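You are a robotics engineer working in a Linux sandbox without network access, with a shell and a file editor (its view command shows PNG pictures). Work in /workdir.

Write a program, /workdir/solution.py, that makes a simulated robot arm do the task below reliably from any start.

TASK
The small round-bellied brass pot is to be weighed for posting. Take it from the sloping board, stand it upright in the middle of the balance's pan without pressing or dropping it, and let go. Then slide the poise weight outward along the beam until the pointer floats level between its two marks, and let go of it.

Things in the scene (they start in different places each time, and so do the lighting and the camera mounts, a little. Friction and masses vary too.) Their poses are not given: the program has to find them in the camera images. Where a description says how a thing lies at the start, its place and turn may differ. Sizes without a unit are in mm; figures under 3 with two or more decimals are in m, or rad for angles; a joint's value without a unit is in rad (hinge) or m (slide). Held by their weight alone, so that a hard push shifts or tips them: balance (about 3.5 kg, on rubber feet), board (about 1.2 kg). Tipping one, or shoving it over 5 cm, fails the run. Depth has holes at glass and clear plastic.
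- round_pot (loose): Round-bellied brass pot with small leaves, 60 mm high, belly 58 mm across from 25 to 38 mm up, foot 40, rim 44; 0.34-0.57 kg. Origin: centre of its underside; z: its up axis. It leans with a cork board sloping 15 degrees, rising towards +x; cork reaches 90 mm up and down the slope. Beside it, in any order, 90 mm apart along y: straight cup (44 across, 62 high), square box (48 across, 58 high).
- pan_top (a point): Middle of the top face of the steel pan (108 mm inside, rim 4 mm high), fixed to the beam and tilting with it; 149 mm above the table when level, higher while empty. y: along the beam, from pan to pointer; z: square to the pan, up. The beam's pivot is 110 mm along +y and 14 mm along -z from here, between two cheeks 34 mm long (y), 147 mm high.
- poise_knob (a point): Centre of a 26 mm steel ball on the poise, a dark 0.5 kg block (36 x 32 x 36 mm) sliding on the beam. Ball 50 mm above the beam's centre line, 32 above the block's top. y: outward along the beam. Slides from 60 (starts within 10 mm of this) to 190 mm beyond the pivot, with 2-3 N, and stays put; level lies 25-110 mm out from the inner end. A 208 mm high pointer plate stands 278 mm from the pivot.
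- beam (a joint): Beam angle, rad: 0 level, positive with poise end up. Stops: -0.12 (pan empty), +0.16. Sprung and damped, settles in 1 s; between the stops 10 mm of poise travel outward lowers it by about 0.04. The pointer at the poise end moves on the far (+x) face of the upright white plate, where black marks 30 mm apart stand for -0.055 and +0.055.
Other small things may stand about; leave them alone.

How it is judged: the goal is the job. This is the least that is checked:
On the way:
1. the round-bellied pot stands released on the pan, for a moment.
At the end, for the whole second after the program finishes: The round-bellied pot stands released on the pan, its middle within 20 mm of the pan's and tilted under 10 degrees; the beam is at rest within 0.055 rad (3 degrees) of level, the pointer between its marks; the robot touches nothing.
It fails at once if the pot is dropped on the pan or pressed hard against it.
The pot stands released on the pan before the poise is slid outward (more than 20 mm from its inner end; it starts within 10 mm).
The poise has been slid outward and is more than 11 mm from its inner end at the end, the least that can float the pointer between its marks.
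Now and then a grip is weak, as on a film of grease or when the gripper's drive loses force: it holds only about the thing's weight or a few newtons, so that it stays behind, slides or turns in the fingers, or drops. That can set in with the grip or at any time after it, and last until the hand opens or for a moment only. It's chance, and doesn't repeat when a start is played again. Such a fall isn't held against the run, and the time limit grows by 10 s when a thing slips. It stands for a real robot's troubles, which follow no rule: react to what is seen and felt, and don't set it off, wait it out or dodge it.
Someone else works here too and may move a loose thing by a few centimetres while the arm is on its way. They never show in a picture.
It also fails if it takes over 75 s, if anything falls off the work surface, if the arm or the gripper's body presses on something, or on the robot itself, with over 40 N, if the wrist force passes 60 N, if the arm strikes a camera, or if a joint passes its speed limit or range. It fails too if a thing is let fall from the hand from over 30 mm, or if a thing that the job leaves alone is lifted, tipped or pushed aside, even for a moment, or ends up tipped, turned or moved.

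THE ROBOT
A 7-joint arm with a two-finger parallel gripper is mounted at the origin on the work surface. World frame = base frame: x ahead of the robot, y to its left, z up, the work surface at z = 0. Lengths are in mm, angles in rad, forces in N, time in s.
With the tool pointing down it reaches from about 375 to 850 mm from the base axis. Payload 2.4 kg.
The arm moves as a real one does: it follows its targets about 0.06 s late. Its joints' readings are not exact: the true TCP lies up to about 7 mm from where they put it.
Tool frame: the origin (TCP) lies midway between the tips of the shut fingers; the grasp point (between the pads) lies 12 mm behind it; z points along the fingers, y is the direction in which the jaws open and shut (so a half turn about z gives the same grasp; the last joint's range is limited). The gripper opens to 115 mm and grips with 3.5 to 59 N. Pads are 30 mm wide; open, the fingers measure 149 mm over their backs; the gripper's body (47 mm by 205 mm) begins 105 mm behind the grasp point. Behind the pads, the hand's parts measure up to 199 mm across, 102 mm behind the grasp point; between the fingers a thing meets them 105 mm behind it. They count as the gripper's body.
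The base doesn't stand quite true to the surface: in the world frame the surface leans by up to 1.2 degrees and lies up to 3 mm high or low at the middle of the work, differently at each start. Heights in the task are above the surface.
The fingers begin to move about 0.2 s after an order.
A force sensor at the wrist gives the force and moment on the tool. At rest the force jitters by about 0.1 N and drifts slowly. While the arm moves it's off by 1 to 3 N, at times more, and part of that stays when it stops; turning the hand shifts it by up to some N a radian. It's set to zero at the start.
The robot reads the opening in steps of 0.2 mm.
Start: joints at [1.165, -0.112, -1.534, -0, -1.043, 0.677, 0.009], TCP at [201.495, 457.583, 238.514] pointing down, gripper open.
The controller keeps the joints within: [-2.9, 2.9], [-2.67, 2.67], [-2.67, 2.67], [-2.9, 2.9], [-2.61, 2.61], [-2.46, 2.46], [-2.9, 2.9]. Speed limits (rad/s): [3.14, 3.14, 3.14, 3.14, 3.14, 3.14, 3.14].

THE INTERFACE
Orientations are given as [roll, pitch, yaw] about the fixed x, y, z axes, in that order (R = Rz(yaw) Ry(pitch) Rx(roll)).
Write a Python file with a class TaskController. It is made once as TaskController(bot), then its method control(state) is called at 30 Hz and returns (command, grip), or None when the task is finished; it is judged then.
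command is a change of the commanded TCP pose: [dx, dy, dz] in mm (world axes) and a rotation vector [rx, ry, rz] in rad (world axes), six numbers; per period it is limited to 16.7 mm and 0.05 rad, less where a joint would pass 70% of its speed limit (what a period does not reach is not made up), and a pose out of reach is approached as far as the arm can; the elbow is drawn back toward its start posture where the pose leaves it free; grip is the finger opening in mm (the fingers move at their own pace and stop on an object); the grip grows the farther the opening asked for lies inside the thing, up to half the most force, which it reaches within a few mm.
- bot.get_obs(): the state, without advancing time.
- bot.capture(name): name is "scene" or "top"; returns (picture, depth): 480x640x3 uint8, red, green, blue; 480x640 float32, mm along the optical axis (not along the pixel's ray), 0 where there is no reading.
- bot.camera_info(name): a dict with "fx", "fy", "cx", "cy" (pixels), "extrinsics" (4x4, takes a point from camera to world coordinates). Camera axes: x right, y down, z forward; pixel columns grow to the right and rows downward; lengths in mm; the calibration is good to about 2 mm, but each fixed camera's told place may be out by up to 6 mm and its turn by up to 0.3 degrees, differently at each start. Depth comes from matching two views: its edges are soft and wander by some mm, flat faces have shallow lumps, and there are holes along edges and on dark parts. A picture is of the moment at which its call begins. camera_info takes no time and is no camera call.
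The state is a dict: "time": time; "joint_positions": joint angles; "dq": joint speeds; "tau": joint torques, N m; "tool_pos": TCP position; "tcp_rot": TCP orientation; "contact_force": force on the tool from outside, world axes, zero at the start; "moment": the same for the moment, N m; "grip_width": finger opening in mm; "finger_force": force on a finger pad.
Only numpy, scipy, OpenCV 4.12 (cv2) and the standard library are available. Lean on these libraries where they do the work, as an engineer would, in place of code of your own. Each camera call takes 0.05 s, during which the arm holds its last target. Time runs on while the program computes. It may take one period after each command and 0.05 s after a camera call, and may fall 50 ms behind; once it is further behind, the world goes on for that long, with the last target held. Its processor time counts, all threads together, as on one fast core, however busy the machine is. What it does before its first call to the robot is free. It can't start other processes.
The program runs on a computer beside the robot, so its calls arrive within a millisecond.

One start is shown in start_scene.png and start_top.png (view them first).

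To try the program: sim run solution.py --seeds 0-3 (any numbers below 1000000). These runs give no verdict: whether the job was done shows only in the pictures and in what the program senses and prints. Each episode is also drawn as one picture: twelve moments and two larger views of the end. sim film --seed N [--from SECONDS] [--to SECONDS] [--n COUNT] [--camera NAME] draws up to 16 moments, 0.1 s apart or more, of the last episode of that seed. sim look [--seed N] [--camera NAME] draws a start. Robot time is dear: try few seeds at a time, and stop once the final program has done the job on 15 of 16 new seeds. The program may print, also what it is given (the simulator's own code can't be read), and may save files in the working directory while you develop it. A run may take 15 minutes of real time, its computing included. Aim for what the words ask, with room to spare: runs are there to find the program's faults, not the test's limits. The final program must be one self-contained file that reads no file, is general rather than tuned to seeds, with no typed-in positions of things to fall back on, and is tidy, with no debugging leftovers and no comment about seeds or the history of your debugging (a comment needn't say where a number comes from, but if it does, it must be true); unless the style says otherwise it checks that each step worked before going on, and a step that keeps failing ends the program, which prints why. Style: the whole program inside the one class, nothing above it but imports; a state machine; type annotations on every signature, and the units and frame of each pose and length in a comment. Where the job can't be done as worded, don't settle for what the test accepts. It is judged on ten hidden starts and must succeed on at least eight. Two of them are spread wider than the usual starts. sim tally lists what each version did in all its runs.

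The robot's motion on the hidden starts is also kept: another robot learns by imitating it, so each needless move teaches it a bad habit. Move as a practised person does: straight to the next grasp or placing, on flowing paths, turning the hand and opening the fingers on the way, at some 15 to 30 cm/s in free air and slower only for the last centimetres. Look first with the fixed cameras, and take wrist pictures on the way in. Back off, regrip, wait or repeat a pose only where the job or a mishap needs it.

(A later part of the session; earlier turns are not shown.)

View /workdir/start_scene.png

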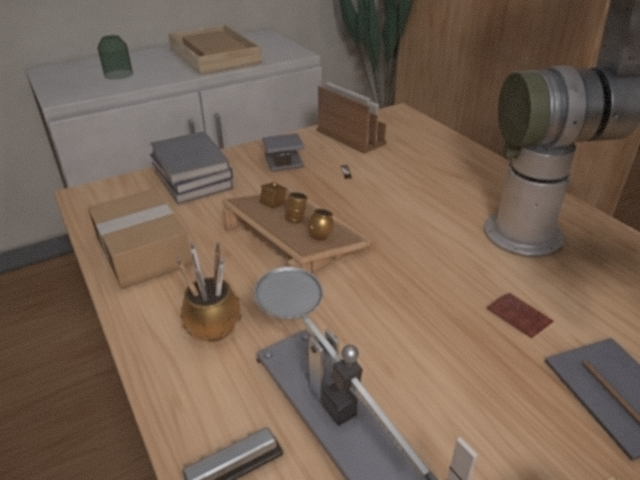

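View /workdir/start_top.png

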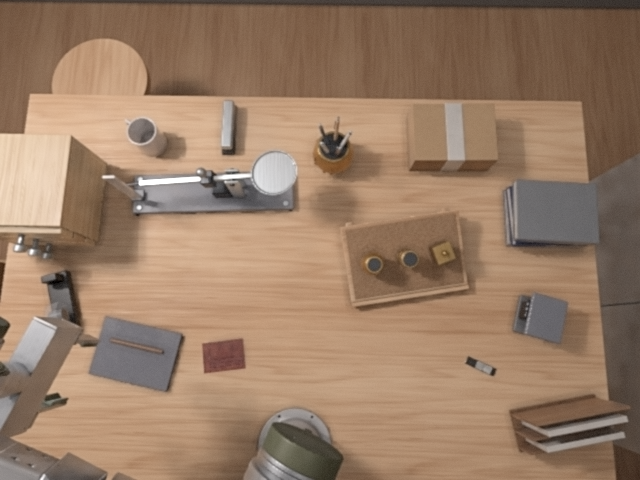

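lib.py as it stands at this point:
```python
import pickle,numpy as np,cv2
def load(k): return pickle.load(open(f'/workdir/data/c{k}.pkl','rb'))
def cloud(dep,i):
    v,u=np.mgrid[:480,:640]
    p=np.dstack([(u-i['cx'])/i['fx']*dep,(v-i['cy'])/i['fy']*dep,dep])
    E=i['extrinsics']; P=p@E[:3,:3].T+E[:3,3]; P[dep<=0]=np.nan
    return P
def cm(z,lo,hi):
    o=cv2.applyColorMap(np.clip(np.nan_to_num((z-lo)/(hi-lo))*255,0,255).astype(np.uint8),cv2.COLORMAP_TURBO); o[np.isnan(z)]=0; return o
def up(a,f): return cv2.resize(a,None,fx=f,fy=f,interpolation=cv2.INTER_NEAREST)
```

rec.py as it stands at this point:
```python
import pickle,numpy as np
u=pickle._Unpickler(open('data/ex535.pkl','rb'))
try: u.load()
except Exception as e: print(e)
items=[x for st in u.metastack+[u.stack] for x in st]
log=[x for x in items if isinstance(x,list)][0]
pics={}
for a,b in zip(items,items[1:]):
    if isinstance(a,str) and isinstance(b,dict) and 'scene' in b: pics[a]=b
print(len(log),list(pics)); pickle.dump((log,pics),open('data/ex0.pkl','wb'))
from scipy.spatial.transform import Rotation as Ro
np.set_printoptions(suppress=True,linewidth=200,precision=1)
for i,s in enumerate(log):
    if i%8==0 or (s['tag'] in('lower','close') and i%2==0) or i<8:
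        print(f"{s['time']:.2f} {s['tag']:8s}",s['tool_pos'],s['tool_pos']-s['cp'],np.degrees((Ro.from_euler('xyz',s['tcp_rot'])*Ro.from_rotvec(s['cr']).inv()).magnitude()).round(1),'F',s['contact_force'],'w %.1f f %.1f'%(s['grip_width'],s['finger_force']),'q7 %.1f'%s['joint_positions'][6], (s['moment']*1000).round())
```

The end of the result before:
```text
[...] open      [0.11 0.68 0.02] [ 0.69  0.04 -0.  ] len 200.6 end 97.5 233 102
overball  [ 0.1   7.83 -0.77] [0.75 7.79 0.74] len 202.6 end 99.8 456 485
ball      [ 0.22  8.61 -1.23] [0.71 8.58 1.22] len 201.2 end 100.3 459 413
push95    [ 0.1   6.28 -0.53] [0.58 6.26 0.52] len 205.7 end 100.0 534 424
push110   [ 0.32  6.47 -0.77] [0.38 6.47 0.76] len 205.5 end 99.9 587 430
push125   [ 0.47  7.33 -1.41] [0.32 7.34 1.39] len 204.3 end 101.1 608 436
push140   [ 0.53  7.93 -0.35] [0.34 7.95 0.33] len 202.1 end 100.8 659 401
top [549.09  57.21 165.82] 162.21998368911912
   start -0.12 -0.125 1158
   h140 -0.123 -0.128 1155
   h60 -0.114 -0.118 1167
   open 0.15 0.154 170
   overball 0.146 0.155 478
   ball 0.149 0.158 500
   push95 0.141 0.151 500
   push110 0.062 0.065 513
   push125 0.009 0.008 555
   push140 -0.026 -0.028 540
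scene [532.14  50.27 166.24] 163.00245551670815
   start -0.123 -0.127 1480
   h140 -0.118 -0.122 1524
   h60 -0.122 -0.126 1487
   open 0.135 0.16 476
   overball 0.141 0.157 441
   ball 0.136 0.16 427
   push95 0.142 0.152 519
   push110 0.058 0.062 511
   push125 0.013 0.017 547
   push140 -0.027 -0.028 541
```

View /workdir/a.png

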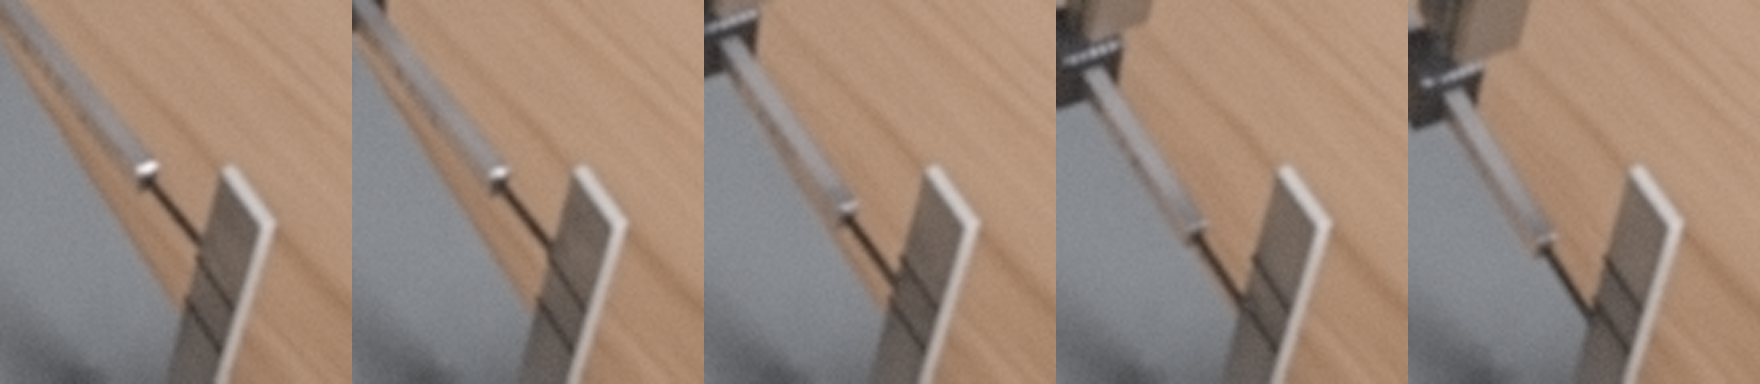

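```bash
cd /workdir; cat > solution.py <<'E'
from collections import Counter
from types import SimpleNamespace
from typing import Any, Callable, Generator, Iterator, Optional

import cv2
import numpy as np
from scipy import ndimage
from scipy.spatial.transform import Rotation


class TaskController:
    """Stands the round pot on the balance's pan and slides the poise until the beam is level.

    Lengths are in mm, angles in rad, forces in N, times in s. The frames:
      robot  the world as the arm's readings have it; all commands are in this frame
      seen   the world as the scene camera has it; all things are kept in this frame.
             The top camera is shifted onto it, and seen = robot + self.hand_offset
      tool   origin at the TCP, z along the fingers, y along the jaws' travel
      beam   origin at the pivot, x along its axle, y towards the pointer, z up
    A plane is a pair (point, unit normal). Each state is a generator that yields once
    a period and returns the name of the next state.
    """

    PERIOD = 1 / 30
    UP = np.array([0.0, 0.0, 1.0])
    START_TCP = np.array([201.495, 457.583, 238.514])  # the arm's first target, robot frame
    SPEED, ACCELERATION, TURN_RATE = 270.0, 650.0, 1.35  # mm/s, mm/s^2, rad/s
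    INNER_REACH = 430.0  # mm from the base axis that long moves keep outside of
    TRAVEL_HEIGHT = 240.0  # mm of the TCP above the table, clear of the whole balance
    MAX_TRIES = 4

    BODY_HALF = np.array([19.0, 99.5])  # the gripper's body as the camera sees it, tool x and y, mm
    BODY_TOP = -219.0  # its back face, tool z, mm

    POT_HEIGHT, POT_RADIUS, MOUTH_RADIUS = 60.0, 29.0, 16.0  # mm
    GRASP_HEIGHT = 14.0  # mm of the TCP above the pot's underside
    POT_OPEN, POT_SHUT, POT_FREE = 92.0, 40.0, 80.0  # finger openings, mm
    BOARD_SLOPE = np.radians(15.0)

    PAN_RADIUS = 56.0  # mm, outside
    PAN_ARM, PAN_RISE = 110.0, 14.0  # the pan's middle: mm before and above the pivot
    PIVOT_HEIGHT, BALL_RISE, BALL_RADIUS = 135.0, 50.0, 13.0  # mm
    LOW_STOP, HIGH_STOP = -0.12, 0.16  # rad
    POISE_START, POISE_RANGE = 65.0, (78.0, 186.0)  # mm from the pivot
    ANGLE_PER_MM = 0.004  # rad that the beam sinks for each mm of poise travel
    BALL_OPEN, BALL_SHUT = 56.0, 29.0  # finger openings, mm; shut, they cage the ball loosely
    LEVEL_AIM, LEVEL_LIMIT = 0.025, 0.04  # rad

    def __init__(self, bot: Any) -> None:
        self.bot = bot
        self.state = bot.get_obs()
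        self.cameras = {name: self._camera(bot.camera_info(name)) for name in ("scene", "top")}
        self.position = self.START_TCP.copy()  # commanded TCP, robot frame, mm
        self.rotation = Rotation.from_euler("xyz", [np.pi, 0.0, self.state["tcp_rot"][2]])
        self.opening = 115.0  # commanded, mm
        self.hand_offset = np.zeros(3)  # seen minus robot, mm
        self.goal = self.position.copy()  # where the present move is to end, seen frame, mm
        self.forces: list[np.ndarray] = []  # wrist force of each period, world axes, N
        self.failures: Counter = Counter()
        self.pot = np.zeros(3)  # middle of its underside, seen frame, mm
        self.pot_axis = self.UP
        self.pivot = np.zeros(3)  # seen frame, mm
        self.beam_axes = np.eye(3)  # columns: the beam frame's axes in the seen frame
        self.angle = self.LOW_STOP  # of the beam, as last read
        self.poise = self.POISE_START  # mm from the pivot
        self.poise_goal = self.POISE_START
        self.machine = self._run()

    def control(self, state: dict) -> Optional[tuple[np.ndarray, float]]:
        self.state = state
        self.forces.append(np.asarray(state["contact_force"], float))
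        position, rotation = self.position, self.rotation
        try:
            next(self.machine)
        except StopIteration:
            return None
        step = self._limited(self.position - position, 16.0)
        turn = self._limited((self.rotation * rotation.inv()).as_rotvec(), 0.049)
        self.position, self.rotation = position + step, Rotation.from_rotvec(turn) * rotation
        return np.r_[step, turn], self.opening

    # ------------------------------------------------------------------ states

    def _run(self) -> Iterator[None]:
        states = {
            "survey": self._survey, "reach": self._reach, "grip": self._grip, "carry": self._carry,
            "set_down": self._set_down, "to_poise": self._to_poise, "slide": self._slide,
            "read": self._read, "withdraw": self._withdraw, "recover": self._recover,
        }
        name = "survey"
        while name != "end":
            name = yield from states[name]()

    def _failed(self, reason: str, then: str) -> str:
        """The state to go on with after a failed step; the end if it keeps failing."""
        self.failures[reason] += 1
        if self.failures[reason] >= self.MAX_TRIES:
            print(f"Giving up at {self.state['time']:.1f} s: {reason}")
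            return "end"
        print(f"{self.state['time']:.1f} s: {reason}")
        return then

    def _survey(self) -> Generator[None, None, str]:
        """Find the table, the balance, the board and the round pot."""
        yield
        top, scene = self._look("top", 2), self._look("scene", 2)
        if not self._find_balance(top, scene):
            return self._failed("the balance is not seen", "survey")
        if not self._find_board(top, scene):
            return self._failed("the sloping board is not seen", "survey")
        if not self._pick_out_pot(top, scene):
            return self._failed("the round pot is not seen on the board", "survey")
        return "reach"

    def _reach(self) -> Generator[None, None, str]:
        """Bring the open fingers around the pot, watching both it and the hand on the way."""
        here = self._here()
        grasp = self.pot + self.pot_axis * self.GRASP_HEIGHT
        hand = self._hand_rotation(-self.pot_axis, self.uphill)
        above = grasp + self.pot_axis * 150.0
        if np.linalg.norm((above - here)[:2]) > 80.0:
            points = [*self._detour(here, above), above, grasp]
            cuts = [400.0] * (len(points) - 2) + [self._room_to_pan(grasp, 20.0)]
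        else:
            height = max((here - grasp) @ self.pot_axis - 15.0, 62.0)
            points, cuts = [grasp + self.pot_axis * height, grasp], [12.0]
        self.opening = self.POT_OPEN
        looks = [("top", 430.0), ("scene", 190.0), ("scene", 85.0)]  # camera, mm still to go
        free_force = self._force(5)
        for left in self._move(points, cuts, hand, turn=(0.0, 70.0), slow=(25.0, 70.0), gate=75.0):
            if looks and left < looks[0][1]:
                camera = looks.pop(0)[0]
                if looks and left < looks[0][1]:
                    continue
                view = self._look(camera)
                if camera == "scene":
                    self._measure_hand(view)
                self._track_pot(view)
                self.goal = self.pot + self.pot_axis * self.GRASP_HEIGHT
            if left > 65.0:
                free_force = self._force(5)
            elif (self._force(2) - free_force) @ self.pot_axis > 9.0:
                return self._failed("the fingers met something on the way down", "recover")
            yield
        return "grip"

    def _grip(self) -> Generator[None, None, str]:
        self.opening = self.POT_SHUT
        yield from self._wait(0.25)
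        self.empty_force = self._force(4)[2]
        for _ in self._wait(1.2):
            if self.state["finger_force"] > 20.0:
                break
            yield
        yield from self._wait(0.07)
        if not self._holding():
            return self._failed("the fingers did not shut on the pot's belly", "recover")
        return "carry"

    def _carry(self) -> Generator[None, None, str]:
        """Lift the pot clear, right it and bring it just over the pan."""
        here = self._here()
        pan = self._on_beam(-self.PAN_ARM, self.PAN_RISE, self.LOW_STOP)
        up = self.beam_axes[:, 2]
        over = pan + up * (self.GRASP_HEIGHT + 42.0)
        lifted = here + self.pot_axis * 30.0
        lifted = lifted + self.UP * max(over[2] - lifted[2], 0.0)
        end = pan + up * (self.GRASP_HEIGHT + 14.0)
        hand = self._hand_rotation(-up, self.beam_axes[:, 0])
        cuts = [15.0, self._room_to_pan(here, 35.0), 28.0]
        looked, loads = False, []
        points = [here + self.pot_axis * 30.0, lifted, over, end]
        for left in self._move(points, cuts, hand, turn=(40.0, 25.0), last_speed=40.0):
            if not self._holding():
                return self._failed("the pot slipped from the fingers", "recover")
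            if not looked and left < 100.0:
                looked = True
                self._measure_hand(self._look("scene"))
            loads.append(self._force(1)[2])
            yield
        self.carried_force = float(np.mean(loads[-12:]))
        self.lifted_force = float(np.mean(loads[12:]))
        return "set_down"

    def _set_down(self) -> Generator[None, None, str]:
        """Sink with the yielding pan, tilting as it does, until its stop bears the pot; let go."""
        weight = np.clip(self.empty_force - self.lifted_force, 3.3, 5.6)
        axle, upright = self.beam_axes[:, 0], self.rotation
        start, travel, speed = self.position, 0.0, 40.0
        stop = self._on_beam(-self.PAN_ARM, self.PAN_RISE + self.GRASP_HEIGHT, self.HIGH_STOP)
        way = stop - self._here()
        length = np.linalg.norm(way)
        while (support := self._force(1)[2] - self.carried_force) < max(weight, 4.5) + 1.5:
            if not self._holding():
                return self._failed("the pot slipped from the fingers", "recover")
            if travel > length + 18.0:
                return self._failed("the pan did not take the pot's weight", "recover")
            wanted = min(np.interp(length - travel, [4.0, 14.0], [11.0, 40.0]),
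                         np.interp(support, [2.0, 3.5], [40.0, 11.0]))
            speed += 0.4 * (wanted - speed)
            travel += speed * self.PERIOD
            self.position = start + way * travel / length
            tilt = 0.15 * self._smooth((travel - 12.0) / (length - 18.0))
            self.rotation = Rotation.from_rotvec(axle * tilt) * upright
            yield
        self.position = self.position - way / length * 1.0
        self.opening = self.POT_FREE
        for _ in self._wait(1.5):
            if self.state["grip_width"] > self.POT_FREE - 6.0:
                break
            yield
        else:
            return self._failed("the fingers did not open", "recover")
        self.weight = (weight + self._force(3)[2] - self.carried_force) / 2
        return "to_poise"

    def _to_poise(self) -> Generator[None, None, str]:
        """Hop from the pan to the poise's ball, checking the pot and the beam on the way."""
        here, up = self._here(), self.beam_axes[:, 2]
        self.angle = self.HIGH_STOP
        ball = self._cage(self.poise + 3.0, self.angle)
        over = ball + up * 48.0
        hand = self._hand_rotation(-up, self.beam_axes[:, 1])
        points = [here + up * ((over - here) @ up), over, ball]
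        looked = False
        for left in self._move(points, [45.0, 16.0], hand, turn=(20.0, 35.0), slow=(15.0, 80.0)):
            if left < 150.0:
                self.opening = self.BALL_OPEN
            if not looked and left < 60.0:
                looked = True
                if not self._check_pan([self._look("scene")]) and not self._check_pan([self._look("top")]):
                    return self._failed("the pot does not stand in the middle of the pan", "recover")
                self.goal = self._cage(self.poise + 3.0, self.angle)
            yield
        self.poise_goal = 25.0 + 22.4 * self.weight
        if self.angle < self.HIGH_STOP - 0.025:
            self.poise_goal = self.poise + self.angle / self.ANGLE_PER_MM
        return "slide"

    def _slide(self) -> Generator[None, None, str]:
        """Cage the ball, slide the poise to where the beam should lie level, and let it go."""
        goal = float(np.clip(self.poise_goal, *self.POISE_RANGE))
        slack = np.sign(goal - self.poise) * (self.BALL_SHUT / 2 - self.BALL_RADIUS)
        places = np.linspace(self.poise, goal, 6)[1:]
        angles = np.minimum((goal - places) * self.ANGLE_PER_MM, max(self.angle, 0.0))
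        points = [self._cage(place + slack, angle) for place, angle in zip(places, angles)]
        self.opening = self.BALL_SHUT
        yield from self._wait(0.3)
        free_force = self._force(5)
        for _ in self._move(points, [10.0] * 4, self.rotation, slow=(200.0, 70.0)):
            if np.linalg.norm(self._force(2) - free_force) > 14.0:
                self.opening = self.BALL_OPEN
                return self._failed("the poise does not slide", "withdraw")
            yield
        yield from self._wait(0.1)
        self.poise, self.opening = goal, self.BALL_OPEN
        return "read"

    def _read(self) -> Generator[None, None, str]:
        """Let the beam settle between the open fingers and read it."""
        yield from self._wait(1.1)
        if not self._check_pan([self._look("scene"), self._look("top")]):
            return self._failed("the pot does not stand in the middle of the pan", "recover")
        if abs(self.angle) < self.LEVEL_AIM:
            return "withdraw"
        self.poise_goal = self.poise + self.angle / self.ANGLE_PER_MM
        self.failures["slides"] += 1
        return "slide" if self.failures["slides"] < 7 else "withdraw"

    def _withdraw(self) -> Generator[None, None, str]:
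        """Lift the hand clear and make sure that the beam is level by itself."""
        for _ in self._move([self._here() + self.UP * 65.0], [], self.rotation):
            yield
        if not self._check_pan([self._look("scene"), self._look("top")]):
            return self._failed("the pot does not stand in the middle of the pan", "recover")
        if abs(self.angle) < self.LEVEL_LIMIT:
            print(f"Done: the beam lies at {self.angle:+.3f} rad")
            return "end"
        return "end"

    def _recover(self) -> Generator[None, None, str]:
        yield from self._wait(1.0)
        self._look("scene"), self._look("top")
        return "end"

    # ------------------------------------------------------------------ motion and touch

    def _move(self, points: list[np.ndarray], cuts: list[float], rotation: Rotation,
              turn: tuple[float, float] = (0.0, 0.0), slow: tuple[float, float] = (0.0, 100.0),
              last_speed: float = 0.0, gate: float = 0.0) -> Iterator[float]:
        """Lead the TCP past `points` (seen frame, mm), giving the mm still to go each period.

        Corners are rounded over `cuts` mm. The hand turns to `rotation`, but not in the first
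        and last `turn` mm. The last slow[0] mm are taken at slow[1] mm/s. Changes to self.goal
        or self.hand_offset are blended in; a large one holds the move `gate` mm from its end.
        """
        self.goal = points[-1]
        path = self._rounded([self.position] + [p - self.hand_offset for p in points], cuts)
        steps = np.linalg.norm(np.diff(path, axis=0), axis=1)
        along = np.r_[0.0, np.cumsum(steps)]
        total = along[-1]
        first, twist = self.rotation, (rotation * self.rotation.inv()).as_rotvec()
        turned = self._smooth((along - min(turn[0], total / 4)) / max(total - sum(turn), total / 2))
        bend = np.linalg.norm(np.gradient(np.gradient(path, along, axis=0), along, axis=0), axis=1)
        speed = np.minimum.reduce([
            np.where(total - along < slow[0], slow[1], self.SPEED),
            np.sqrt(1.5 * self.ACCELERATION / (ndimage.uniform_filter1d(bend, 5) + 1e-9)),
            self.TURN_RATE / (np.linalg.norm(twist) * np.gradient(turned, along) + 1e-9)])
        speed[0], speed[-1] = 0.0, last_speed
        ramp = 2 * self.ACCELERATION * along
        square = np.minimum.accumulate(speed ** 2 - ramp) + ramp
        square = np.minimum.accumulate((square + ramp)[::-1])[::-1] - ramp
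        speed = np.sqrt(np.maximum(square, 0.0))
        times = np.r_[0.0, np.cumsum(2 * steps / (speed[1:] + speed[:-1] + 1e-6))]
        clock, pace, shift, drift = 0.0, 1.0, np.zeros(3), np.zeros(3)
        while clock < times[-1]:
            owed = self.goal - self.hand_offset - path[-1] - shift
            drift += 0.5 * (self._limited(0.25 * owed, 5.0) - drift)
            shift = shift + drift
            held = np.linalg.norm(owed) > 8.0 and total - np.interp(clock, times, along) < gate + 20.0
            pace += 0.45 * (float(not held) - pace)
            clock += pace * self.PERIOD
            point = np.array([np.interp(clock, times, axis) for axis in path.T])
            self.position = point + shift
            self.rotation = Rotation.from_rotvec(twist * np.interp(clock, times, turned)) * first
            yield total - np.interp(clock, times, along)

    @staticmethod
    def _rounded(points: list[np.ndarray], cuts: list[float]) -> np.ndarray:
        """A polyline with rounded corners, sampled about every mm (same frame as the points)."""
        parts = [points[0][None]]
        u = np.linspace(0.0, 1.0, 60)[:, None]
        for corner, after, cut in zip(points[1:], points[2:], cuts):
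            back, ahead = parts[-1][-1] - corner, after - corner
            share = 1.0 if after is points[-1] else 0.7
            entry = corner + back * min(1.0, cut / (np.linalg.norm(back) + 1e-9))
            leave = corner + ahead * min(share, cut / (np.linalg.norm(ahead) + 1e-9))
            parts.append((1 - u) ** 2 * entry + 2 * u * (1 - u) * corner + u ** 2 * leave)
        line = np.vstack(parts + [points[-1][None] + 1e-3])
        along = np.r_[0.0, np.cumsum(np.linalg.norm(np.diff(line, axis=0), axis=1))]
        samples = np.linspace(0.0, along[-1], max(int(along[-1]), 20))
        return np.stack([np.interp(samples, along, axis) for axis in line.T], axis=1)

    def _detour(self, start: np.ndarray, end: np.ndarray) -> list[np.ndarray]:
        """A point (seen frame, mm) that keeps a long move high and away from the robot's base."""
        middle = (start + end) / 2
        middle[:2] *= max(1.0, (self.INNER_REACH + 50.0) / np.linalg.norm(middle[:2]))
        middle[2] = self.TRAVEL_HEIGHT + 10.0
        return [middle] if np.linalg.norm(end - start) > 300.0 else []

    def _room_to_pan(self, point: np.ndarray, half_width: float) -> float:
        """How many mm a corner above `point` (seen frame) may be rounded without meeting the pan."""
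        pan = self._on_beam(-self.PAN_ARM, self.PAN_RISE, 0.0)
        return float(np.clip(np.linalg.norm((pan - point)[:2]) - self.PAN_RADIUS - half_width, 20.0, 85.0))

    def _hand_rotation(self, pointing: np.ndarray, jaws: np.ndarray) -> Rotation:
        """The tool's rotation for given finger and jaw directions; of the two, the nearer one."""
        jaws = self._unit(jaws - pointing * (jaws @ pointing))
        options = [Rotation.from_matrix(np.c_[np.cross(y, pointing), y, pointing]) for y in (jaws, -jaws)]
        return min(options, key=lambda option: (option * self.rotation.inv()).magnitude())

    def _here(self) -> np.ndarray:
        """The commanded TCP, seen frame, mm."""
        return self.position + self.hand_offset

    def _wait(self, seconds: float) -> Iterator[None]:
        for _ in range(round(seconds / self.PERIOD)):
            yield

    def _force(self, periods: int) -> np.ndarray:
        return np.mean(self.forces[-periods:], axis=0)

    def _holding(self) -> bool:
        return 52.0 < self.state["grip_width"] < 62.0

    # ------------------------------------------------------------------ the balance's geometry

    def _on_beam(self, out: float, above: float, angle: float) -> np.ndarray:
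        """A point fixed to the beam, `out` and `above` mm from the pivot, in the seen frame."""
        cos, sin = np.cos(angle), np.sin(angle)
        return self.pivot + self.beam_axes @ [0.0, out * cos - above * sin, out * sin + above * cos]

    def _cage(self, poise: float, angle: float) -> np.ndarray:
        """The TCP (seen frame, mm) that has the ball between the pads."""
        return self._on_beam(poise, self.BALL_RISE, angle) - self.beam_axes[:, 2] * 15.0

    # ------------------------------------------------------------------ vision

    @staticmethod
    def _camera(info: dict) -> SimpleNamespace:
        """A camera's place (mm), axes, lens matrix, and each pixel's ray per mm of depth."""
        pose = np.array(info["extrinsics"], float)
        lens = np.array([[info["fx"], 0, info["cx"]], [0, info["fy"], info["cy"]], [0, 0, 1]])
        rows, columns = np.mgrid[:480, :640]
        rays = np.dstack([columns, rows, np.ones_like(rows)]) @ (pose[:3, :3] @ np.linalg.inv(lens)).T
        return SimpleNamespace(place=pose[:3, 3], axes=pose[:3, :3], lens=lens, rays=rays.astype(np.float32))

    def _look(self, name: str, frames: int = 1) -> SimpleNamespace:
        """Colour, depth (NaN in holes) and points (seen frame, mm) of a camera, with the arm's state."""
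        state = self.bot.get_obs()
        pictures, depths = zip(*(self.bot.capture(name) for _ in range(frames)))
        with np.errstate(invalid="ignore"):
            depth = sum(depths) / sum((d > 0).astype(np.float32) for d in depths)
        camera = self.cameras[name]
        return SimpleNamespace(camera=camera, state=state, depth=depth,
                               picture=sum(p.astype(np.float32) for p in pictures) / frames,
                               points=camera.rays * depth[..., None] + camera.place.astype(np.float32))

    @staticmethod
    def _pixels(camera: SimpleNamespace, points: np.ndarray) -> np.ndarray:
        """The (column, row) of points in the seen frame."""
        image = (points - camera.place) @ camera.axes @ camera.lens.T
        return image[..., :2] / image[..., 2:]

    def _window(self, view: SimpleNamespace, centre: np.ndarray, radius: float) -> tuple[slice, slice]:
        """The part of a picture that covers `radius` mm around a point in the seen frame."""
        column, row = self._pixels(view.camera, centre)
        half = 1.2 * radius * view.camera.lens[0, 0] / np.linalg.norm(centre - view.camera.place)
        return tuple(slice(max(int(c - half), 0), max(int(c + half), 1)) for c in (row, column))

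    @staticmethod
    def _fit_plane(points: np.ndarray, tolerances: tuple[float, ...]) -> tuple[np.ndarray, np.ndarray]:
        """A roughly level plane through points, dropping those beyond each tolerance (mm) in turn."""
        design, kept = np.c_[points[:, :2], np.ones(len(points))], np.ones(len(points), bool)
        for tolerance in tolerances:
            fit = np.linalg.lstsq(design[kept], points[kept, 2], rcond=None)[0]
            kept = np.abs(design @ fit - points[:, 2]) < tolerance
        normal = np.r_[-fit[:2], 1.0]
        return points[kept].mean(axis=0, dtype=float), normal / np.linalg.norm(normal)

    @staticmethod
    def _heights(points: np.ndarray, plane: tuple[np.ndarray, np.ndarray]) -> np.ndarray:
        return points @ plane[1].astype(np.float32) - float(plane[0] @ plane[1])

    def _table(self, view: SimpleNamespace) -> tuple[np.ndarray, np.ndarray]:
        points = view.points[::4, ::4].reshape(-1, 3)
        near = (np.abs(points[:, 2]) < 30.0) & (points[:, 0] > 100.0) & (np.abs(points[:, 1]) < 500.0)
        return self._fit_plane(points[near], (15.0, 8.0, 6.0, 5.0, 5.0))

    def _find_pan(self, view: SimpleNamespace, table: tuple[np.ndarray, np.ndarray]) -> Optional[np.ndarray]:
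        """The middle of the empty pan (mm, in the view's frame): a grey disc at the pan's height."""
        level = self.PIVOT_HEIGHT + self.PAN_RISE - self.PAN_ARM * np.sin(self.LOW_STOP)
        band = (np.abs(self._heights(view.points, table) - level) < 16.0).astype(np.uint8)
        disc = cv2.getStructuringElement(cv2.MORPH_ELLIPSE, (21, 21))
        solid = cv2.morphologyEx(cv2.morphologyEx(band, cv2.MORPH_CLOSE, np.ones((3, 3))), cv2.MORPH_OPEN, disc)
        count, labels = cv2.connectedComponents(solid)
        best, best_error = None, 8.0
        for label in range(1, count):
            blob = (labels == label) & (band > 0)
            points = view.points[blob].astype(float)
            plane = self._fit_plane(points, (8.0, 6.0, 6.0))
            rays = view.camera.rays[blob]
            depths = ((plane[0] - view.camera.place) @ plane[1]) / (rays @ plane[1])
            flat = view.camera.place + rays * depths[:, None]
            centre = np.average(flat, axis=0, weights=depths ** 3)
            radii = 2 * np.sqrt(np.abs(np.linalg.eigvalsh(np.cov(flat.T))[1:]))
            error = np.abs(radii - (self.PAN_RADIUS - 2.0)).max()
            if error < best_error:
                best, best_error = centre, error
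        return best

    def _find_balance(self, top: SimpleNamespace, scene: SimpleNamespace) -> bool:
        """Set the beam frame, and shift the top camera so that both cameras see the pan alike."""
        self.table = self._table(scene)
        top_table = self._table(top)
        top_pan, pan = self._find_pan(top, top_table), self._find_pan(scene, self.table)
        if top_pan is None or pan is None or np.linalg.norm(pan - top_pan) > 40.0:
            return False
        window = self._window(top, top_pan, 380.0)
        offsets = top.points[window].reshape(-1, 3) - top_pan
        height = offsets @ top_table[1]
        reach = np.linalg.norm(offsets[:, :2], axis=1)
        on_beam = (reach > 70.0) & (reach < 330.0) & (np.abs(height + 9.0 + 0.12 * reach) < 12.0)
        bearings = np.arctan2(offsets[on_beam, 1], offsets[on_beam, 0])
        trials = np.radians(np.arange(-180.0, 180.0))[:, None]
        inside = (np.abs(np.sin(bearings - trials)) * reach[on_beam] < 9.0) & (np.cos(bearings - trials) > 0)
        stretch = (reach[on_beam] // 10.0).astype(int)
        cover = np.array([len(np.unique(stretch[row])) + row.mean() for row in inside])
        if cover.max() < 14.0:
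            return False
        beam = offsets[on_beam][inside[cover.argmax()]]
        up = self.table[1]
        outward = beam.sum(axis=0)
        outward = self._unit(outward - up * (outward @ up))
        self.beam_axes = np.c_[np.cross(outward, up), outward, up]
        self.pivot = np.zeros(3)
        self.pivot = pan - self._on_beam(-self.PAN_ARM, self.PAN_RISE, self.LOW_STOP)
        self._shift_camera(top, pan - top_pan)
        return True

    @staticmethod
    def _shift_camera(view: SimpleNamespace, shift: np.ndarray) -> None:
        view.camera.place = view.camera.place + shift
        view.points += shift.astype(np.float32)

    def _find_board(self, top: SimpleNamespace, scene: SimpleNamespace) -> bool:
        """Set each camera's plane of the cork: the largest face that slopes as the board does."""
        known = np.isfinite(top.depth)
        smooth = cv2.blur(np.nan_to_num(top.points), (7, 7)) / (cv2.blur(known.astype(np.float32), (7, 7)) + 1e-6)[..., None]
        smooth = smooth[::2, ::2]
        normals = np.cross(np.roll(smooth, -2, 0) - np.roll(smooth, 2, 0), np.roll(smooth, -2, 1) - np.roll(smooth, 2, 1))
        normals /= np.linalg.norm(normals, axis=2, keepdims=True) + 1e-9
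        slope = np.arccos(np.clip(normals @ self.table[1], -1.0, 1.0))
        height = self._heights(smooth, self.table)
        sloping = (np.abs(slope - self.BOARD_SLOPE) < 0.12) & (normals[..., 0] < -0.08) & (height > 12.0) & (height < 110.0)
        labels, count = ndimage.label(ndimage.binary_opening(sloping))
        if count == 0:
            return False
        plane = self._fit_plane(smooth[labels == np.bincount(labels.ravel())[1:].argmax() + 1], (6.0, 4.0, 4.0))
        for view in (top, top, scene):
            window = self._window(view, plane[0], 220.0)
            points = view.points[window]
            cork = (np.abs(self._heights(points, plane)) < 9.0) & (self._heights(points, self.table) > 18.0)
            cork = cv2.erode(cv2.morphologyEx(cork.astype(np.uint8), cv2.MORPH_CLOSE, np.ones((3, 3))), np.ones((5, 5))) > 0
            cork &= np.linalg.norm(points - plane[0], axis=2) < 170.0
            if cork.sum() < 300:
                return False
            if view is top:
                plane = self._fit_plane(points[cork], (6.0, 5.0, 5.0))
            view.camera.support = plane[0] + plane[1] * np.median(self._heights(points[cork], plane)), plane[1]
        self.board = scene.camera.support
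        self.uphill = self._unit(self.table[1] - plane[1] * (self.table[1] @ plane[1]))
        return abs(np.arccos(plane[1] @ self.table[1]) - self.BOARD_SLOPE) < 0.06

    def _find_mouths(self, view: SimpleNamespace, plane: tuple[np.ndarray, np.ndarray],
                     around: np.ndarray, radius: float) -> list[np.ndarray]:
        """The feet (seen frame, mm) of dark-mouthed brass vessels on a plane, best match first."""
        cell, normal = 1.5, plane[1]
        across = self._unit(np.cross(normal, [0.0, 1.0, 0.0]))
        axes = np.array([across, np.cross(normal, across)])
        centre = around + normal * (self.POT_HEIGHT - self._heights(around, plane))
        half = round((radius + 21.0) / cell)
        grid = centre + cell * np.dstack(np.mgrid[-half:half + 1, -half:half + 1]) @ axes
        pixels = self._pixels(view.camera, grid).astype(np.float32)
        colour = cv2.remap(view.picture, pixels, None, cv2.INTER_LINEAR)
        points = cv2.remap(view.points, pixels, None, cv2.INTER_NEAREST)
        warmth = colour[..., 0] - 0.75 * colour[..., 2]
        distance = cell * np.hypot(*np.mgrid[-14:15, -14:15])
        template = np.clip((distance - self.MOUTH_RADIUS) / 5.0, -0.5, 0.5).astype(np.float32)
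        match = cv2.matchTemplate(warmth, template, cv2.TM_CCOEFF_NORMED)
        peaks = np.argwhere((match == cv2.dilate(match, np.ones((21, 21)))) & (match > 0.6))
        feet = []
        for row, column in sorted(peaks, key=lambda peak: -match[tuple(peak)]):
            patch = np.s_[row:row + 29, column:column + 29]
            heights = self._heights(points[patch][distance < 11.0], plane)
            red, _, blue = colour[patch][distance < 11.0].mean(axis=0)
            if np.sum(np.abs(heights - self.POT_HEIGHT) < 12.0) < 0.25 * heights.size or blue < 0.7 * red:
                continue
            near = np.s_[max(row - 3, 0):row + 4, max(column - 3, 0):column + 4]
            weights = np.maximum(match[near] - 0.9 * match[row, column], 0.0)
            mouth = np.average(grid[14:-14, 14:-14][near].reshape(-1, 3), axis=0, weights=weights.ravel())
            feet.append(mouth - normal * self.POT_HEIGHT)
            self.dbg = getattr(self, "dbg", []) + [round(float(match[row, column]), 2)]
        return feet

    def _girth(self, view: SimpleNamespace, foot: np.ndarray) -> float:
        """A vessel's radius (mm) at the pot's belly height, from the width that it covers in a view."""
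        normal = self.board[1]
        belly = foot + normal * 32.0
        window = self._window(view, belly, 45.0)
        sight = self._unit(belly - view.camera.place)
        side = self._unit(np.cross(normal, sight))
        offsets = view.points[window].reshape(-1, 3) - belly
        rise = offsets @ normal
        radial = np.linalg.norm(offsets - rise[:, None] * normal, axis=1)
        if abs(sight @ normal) > 0.8:
            pixel = (belly - view.camera.place) @ view.camera.axes[:, 2] / view.camera.lens[0, 0]
            return float(pixel * np.sqrt(np.sum((rise > -10.0) & (radial < 40.0)) / np.pi))
        front = (np.abs(rise) < 9.0) & (np.abs(offsets @ side) < 12.0) & (radial < 38.0)
        return float(np.median(radial[front])) if front.sum() > 25 else np.nan

    def _pick_out_pot(self, top: SimpleNamespace, scene: SimpleNamespace) -> bool:
        """Tell the pot from the cup by its belly, and set its place."""
        feet = self._find_mouths(top, top.camera.support, self.board[0], 170.0)[:2]
        if len(feet) < 2:
            return False
        girths, twins = np.full((2, 2), np.nan), []
        for index, foot in enumerate(feet):
            twins.append(self._find_mouths(scene, self.board, foot, 12.0))
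            girths[0, index] = self._girth(top, foot)
            if twins[index]:
                girths[1, index] = self._girth(scene, twins[index][0])
        choice = int(np.nansum(girths[:, 1] - girths[:, 0]) > 0)
        self.dbg2 = girths[:, [choice, 1 - choice]], [t[0] - f for t, f in zip(twins, feet) if t]
        self.pot, self.pot_axis = (twins[choice] or [feet[choice]])[0], self.board[1]
        self.pot = self.pot - self.pot_axis * self._heights(self.pot, self.board)
        self.top_error = feet[choice] - self.pot
        return True

    def _track_pot(self, view: SimpleNamespace) -> bool:
        """Update the upright pot's place from one view, in case it has been moved."""
        error = self.top_error if view.camera is self.cameras["top"] else np.zeros(3)
        expected = self.pot + error
        feet = self._find_mouths(view, (expected, self.pot_axis), expected, 60.0)
        feet = [foot for foot in feet if np.linalg.norm(foot - expected) < 55.0]
        if feet:
            self.pot = min(feet, key=lambda foot: np.linalg.norm(foot - expected)) - error
        return bool(feet)

    def _measure_hand(self, view: SimpleNamespace) -> None:
        """Update the hand's offset from where the scene camera sees the gripper's box-shaped body."""
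        tcp, axes = view.state["tool_pos"], Rotation.from_euler("xyz", view.state["tcp_rot"]).as_matrix()
        window = self._window(view, tcp - axes[:, 2] * 180.0, 140.0)
        points = (view.points[window].reshape(-1, 3) - tcp) @ axes  # tool frame
        points = points[(np.abs(points[:, :2]) < self.BODY_HALF + 28.0).all(axis=1)]
        eye = ((view.camera.place - tcp) @ axes)[:2]
        wall = points[np.abs(points[:, 2] + 175.0) < 22.0, :2]
        if len(wall) < 400 or abs(eye[0]) < 0.5 * np.linalg.norm(eye):
            return
        x = np.median(wall[np.abs(wall[:, 1]) < 70.0, 0]) - np.sign(eye[0]) * self.BODY_HALF[0]
        sight = -self._unit(eye)
        side = np.array([-sight[1], sight[0]])
        corners = self.BODY_HALF * [[1, 1], [1, -1], [-1, 1], [-1, -1]] + [x, 0.0]
        seen, expected = (((p - eye) @ side) / ((p - eye) @ sight) for p in (wall, corners))
        misses = (np.percentile(seen, [1, 99]) - [expected.min(), expected.max()]) * np.linalg.norm(eye)
        y = misses.mean() / side[1]
        inward = np.abs(points[:, :2] - [x, y])
        back = points[(inward[:, 0] < 11.0) & (inward[:, 1] > 40.0) & (inward[:, 1] < 88.0)
                      & (np.abs(points[:, 2] - self.BODY_TOP) < 20.0), 2]
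        if len(back) > 20 and abs(misses[1] - misses[0]) < 16.0:
            self.hand_offset = axes @ [x, y, np.median(back) - self.BODY_TOP]

    def _beam_angle(self, view: SimpleNamespace) -> Optional[float]:
        """The beam's angle, from the height of the pan's bare ring around the pot."""
        window = self._window(view, self._on_beam(-self.PAN_ARM, self.PAN_RISE, 0.0), 80.0)
        x, y, z = np.moveaxis((view.points[window] - self.pivot) @ self.beam_axes, 2, 0)
        arm = np.hypot(y, z)
        angles = np.arctan2(-z, -y) + np.arcsin(np.minimum(self.PAN_RISE / arm, 1.0))
        ring = (np.hypot(x, arm - self.PAN_ARM) < self.PAN_RADIUS) & (angles > -0.2) & (angles < 0.24)
        if ring.sum() < 150:
            return None
        ring &= np.abs(angles - np.median(angles[ring])) * arm < 7.0
        ring &= ndimage.binary_erosion(ndimage.binary_closing(ring), iterations=2)
        return float(np.median(angles[ring])) if ring.sum() > 100 else None

    def _check_pan(self, views: list[SimpleNamespace]) -> bool:
        """Read the beam's angle; tell whether the pot is seen standing in the middle of the pan."""
        angles = [angle for angle in map(self._beam_angle, views) if angle is not None]
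        if not angles:
            return False
        self.angle = float(np.mean(angles))
        pan = self._on_beam(-self.PAN_ARM, self.PAN_RISE, self.angle)
        normal = self._on_beam(0.0, 1.0, self.angle) - self.pivot
        feet = [foot for view in views for foot in self._find_mouths(view, (pan, normal), pan, 40.0)[:1]]
        self.dbg3 = angles, [(f - pan) @ self.beam_axes for f in feet]
        return bool(feet) and np.linalg.norm(np.mean(feet, axis=0) - pan) < 15.0

    # ------------------------------------------------------------------ small helpers

    @staticmethod
    def _unit(vector: np.ndarray) -> np.ndarray:
        return vector / np.linalg.norm(vector)

    @staticmethod
    def _limited(vector: np.ndarray, length: float) -> np.ndarray:
        return vector * min(1.0, length / (np.linalg.norm(vector) + 1e-9))

    @staticmethod
    def _smooth(share: Any) -> Any:
        share = np.clip(share, 0.0, 1.0)
        return share * share * (3 - 2 * share)
E
cat > off.py <<'E'
from lib import *
import time,sys
from solution import TaskController as T
np.set_printoptions(suppress=True,linewidth=200,precision=1)
class Bot:
    def __init__(s,d): s.d=d; s.k={'top':0,'scene':0}; s.over=None
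    def get_obs(s): return s.over['st'] if s.over else s.d['st']
    def camera_info(s,n): return s.d[n+'_i']
    def capture(s,n):
        if s.over: return s.over[n]
        s.k[n]+=1; return s.d[n][s.k[n]%len(s.d[n])]
def mk(d):
    b=Bot(d); c=T(b); t=time.process_time(); g=c._survey()
    try:
        while True: next(g)
    except StopIteration as e: r=e.value
    return b,c,r,time.process_time()-t
if __name__=='__main__':
  for k in range(12):
    d=load(k); b,c,r,t=mk(d)
    print(k,r,round(t,2),c.pot,'piv',c.pivot,c._heights(c.pivot,c.table).round(1),'yaw',np.degrees(np.arctan2(c.beam_axes[1,0],c.beam_axes[0,0])).round(1),'shift',c.cameras['top'].place-d['top_i']['extrinsics'][:3,3],c.dbg,c.dbg2[0].ravel(),*c.dbg2[1])
  log,pics=pickle.load(open('data/ex0.pkl','rb')); b,c,r,t=mk(load(0))
  for n in pics:
    b.over=pics[n]; t=time.process_time(); v=c._look('scene'); c.hand_offset=np.full(3,np.nan); c._measure_hand(v); c.dbg=[]; ok=c._track_pot(v); t=time.process_time()-t; c.dbg3=None
    print(n,round(t,3),c.hand_offset,ok,c.pot,c._check_pan([v,c._look('top')]),c.dbg,c.dbg3)
E
OMP_NUM_THREADS=1 OPENBLAS_NUM_THREADS=1 python3 off.py
```

```text
0 reach 0.07 [ 519.  -217.5   47.5] piv [547.3 155.6 141.4] 136.8 yaw -8.3 shift [-16.6  -7.7   1. ] [0.95, 0.95] [29.1 24.8  nan  nan]
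1 reach 0.08 [ 541.6 -342.    53.8] piv [568.8 102.8 140.6] 135.2 yaw -6.8 shift [ 0.1 -2.1 10.4] [0.95, 0.93] [29.3 24.2  nan  nan]
2 reach 0.08 [ 566.  -335.5   38.7] piv [542.5 122.6 132.9] 134.6 yaw -8.1 shift [-7.4  2.3 -8. ] [0.95, 0.91] [31.2 24.   nan  nan]
3 reach 0.08 [ 580.8 -344.    45.2] piv [622.7  -5.7 135.1] 134.2 yaw 1.7 shift [-3.4  2.8  0.6] [0.95, 0.93, 0.79] [29.2 27.2  nan 28.8] [ 0.9 -2.6 -1.4]
4 reach 0.08 [ 452.8 -157.7   41.1] piv [563.7 184.5 128.3] 134.9 yaw 8.3 shift [  0.6 -14.7  -2.2] [0.93, 0.93, 0.75] [29.2 26.3  nan 28.6] [-0.2 -1.3 -0.8]
5 reach 0.08 [ 468.6 -346.4   45.5] piv [685.9  15.3 138.2] 135.3 yaw -4.1 shift [ 3.9 -2.3  4. ] [0.91, 0.9] [30.5 25.2  nan  nan]
6 reach 0.08 [ 543.5 -334.8   50.5] piv [470.1 177.1 140.9] 135.2 yaw -2.0 shift [ 3.  -0.6  3.6] [0.93, 0.93] [29.3 25.5  nan  nan]
7 reach 0.08 [ 548.6 -250.5   48.2] piv [569.2 122.2 141.5] 135.9 yaw -3.7 shift [-4.9 -1.4  2.5] [0.96, 0.95, 0.92] [28.2 23.9  nan 25.3] [-1.8  1.  -1.5]
8 reach 0.08 [ 563.4 -314.    49.7] piv [490.2 158.7 134.3] 133.5 yaw 5.1 shift [-0.2  0.4  2.8] [0.95, 0.92] [28.5 26.3  nan  nan]
9 reach 0.08 [ 626.9 -265.3   39. ] piv [600.5 111.3 124.3] 135.6 yaw 4.9 shift [-17.5  -7.3  -3.1] [0.96, 0.96, 0.84] [29.5 24.3  nan 23.9] [ 4.1 -2.8 -1. ]
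10 reach 0.08 [ 519.  -260.9   44.8] piv [555.8 121.2 137.2] 136.2 yaw -5.7 shift [-3.3  0.7 -1.2] [0.94, 0.92] [30.1 25.3  nan  nan]
11 reach 0.08 [ 605.6 -173.1   49.2] piv [525.8 146.2 132.6] 134.7 yaw -8.3 shift [ 4.1 -6.5  7.2] [0.94, 0.93] [31.5 24.4  nan  nan]
start 0.004 [nan nan nan] False [ 519.  -217.5   47.5] False [] ([-0.12132366365519892, -0.12510023801058479], [])
h140 0.006 [ 0.6 -3.7 -0. ] False [ 519.  -217.5   47.5] False [] ([-0.1168906553373375, -0.12781171162671295], [])
h60 0.006 [-1.6 -1.6 -0.2] False [ 519.  -217.5   47.5] False [] ([-0.12100345837600318, -0.11846763312314579], [])
h0 0.006 [ 1.2 -1.9 -0.5] False [ 519.  -217.5   47.5] False [] ([-0.12053020839664426, -0.12470212254617358], [])
closed 0.006 [-0.6 -2.3 -0.6] True [ 536.1 -220.4   52.1] False [0.78] ([-0.12139529735004904, -0.12511847420624259], [])
lift 0.006 [-3.  -3.4 -1.8] False [ 536.1 -220.4   52.1] False [] ([-0.12459911924692979, -0.123558166539077], [])
overpan 0.006 [-3.3 -0.   0.1] False [ 536.1 -220.4   52.1] False [] ([-0.1193239858902103, -0.12792263906409782], [])
down 0.006 [-2.5 -0.1  0.1] False [ 536.1 -220.4   52.1] False [0.8] ([0.17303992187661188, 0.15782254679028354], [array([15.6,  7.8,  1.3])])
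open 0.006 [-1.3  0.3 -0. ] False [ 536.1 -220.4   52.1] False [0.94] ([0.16836947221075332, 0.1549673136720791], [array([15. ,  8.1,  1.3])])
overball 0.007 [0.4 4.4 0.8] False [ 536.1 -220.4   52.1] False [0.94, 0.87] ([0.16700268733776824, 0.15587958331880802], [array([15.1,  8.2,  1.3]), array([11.5,  5.8,  0.9])])
ball 0.006 [0.2 4.  1.1] False [ 536.1 -220.4   52.1] False [0.94, 0.87] ([0.16702536439017135, 0.15986676745458617], [array([14.9,  8.1,  1.3]), array([11.6,  5.9,  1. ])])
push95 0.007 [0.1 2.5 0.3] False [ 536.1 -220.4   52.1] True [0.93, 0.87] ([0.16172251179839994, 0.15183325669480402], [array([14.7,  7.5,  1.2]), array([11.7,  6. ,  0.9])])
push110 0.007 [0.1 4.1 0.7] False [ 536.1 -220.4   52.1] False [0.95, 0.9] ([0.07081632328615699, 0.06579618433384717], [array([14.9,  7.9,  0.5]), array([11.9,  6. ,  0.4])])
push125 0.008 [-0.1  3.3  1.3] False [ 536.1 -220.4   52.1] False [0.95, 0.9] ([0.02527389176145814, 0.00940149676305388], [array([14.5,  7.7,  0.1]), array([12.1,  6.3,  0.1])])
push140 0.008 [-0.2  3.4  0.4] False [ 536.1 -220.4   52.1] False [0.96, 0.89] ([-0.02072317700880036, -0.0272890801833581], [array([14.6,  7.8, -0.2]), array([12.2,  5.9, -0.1])])
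```

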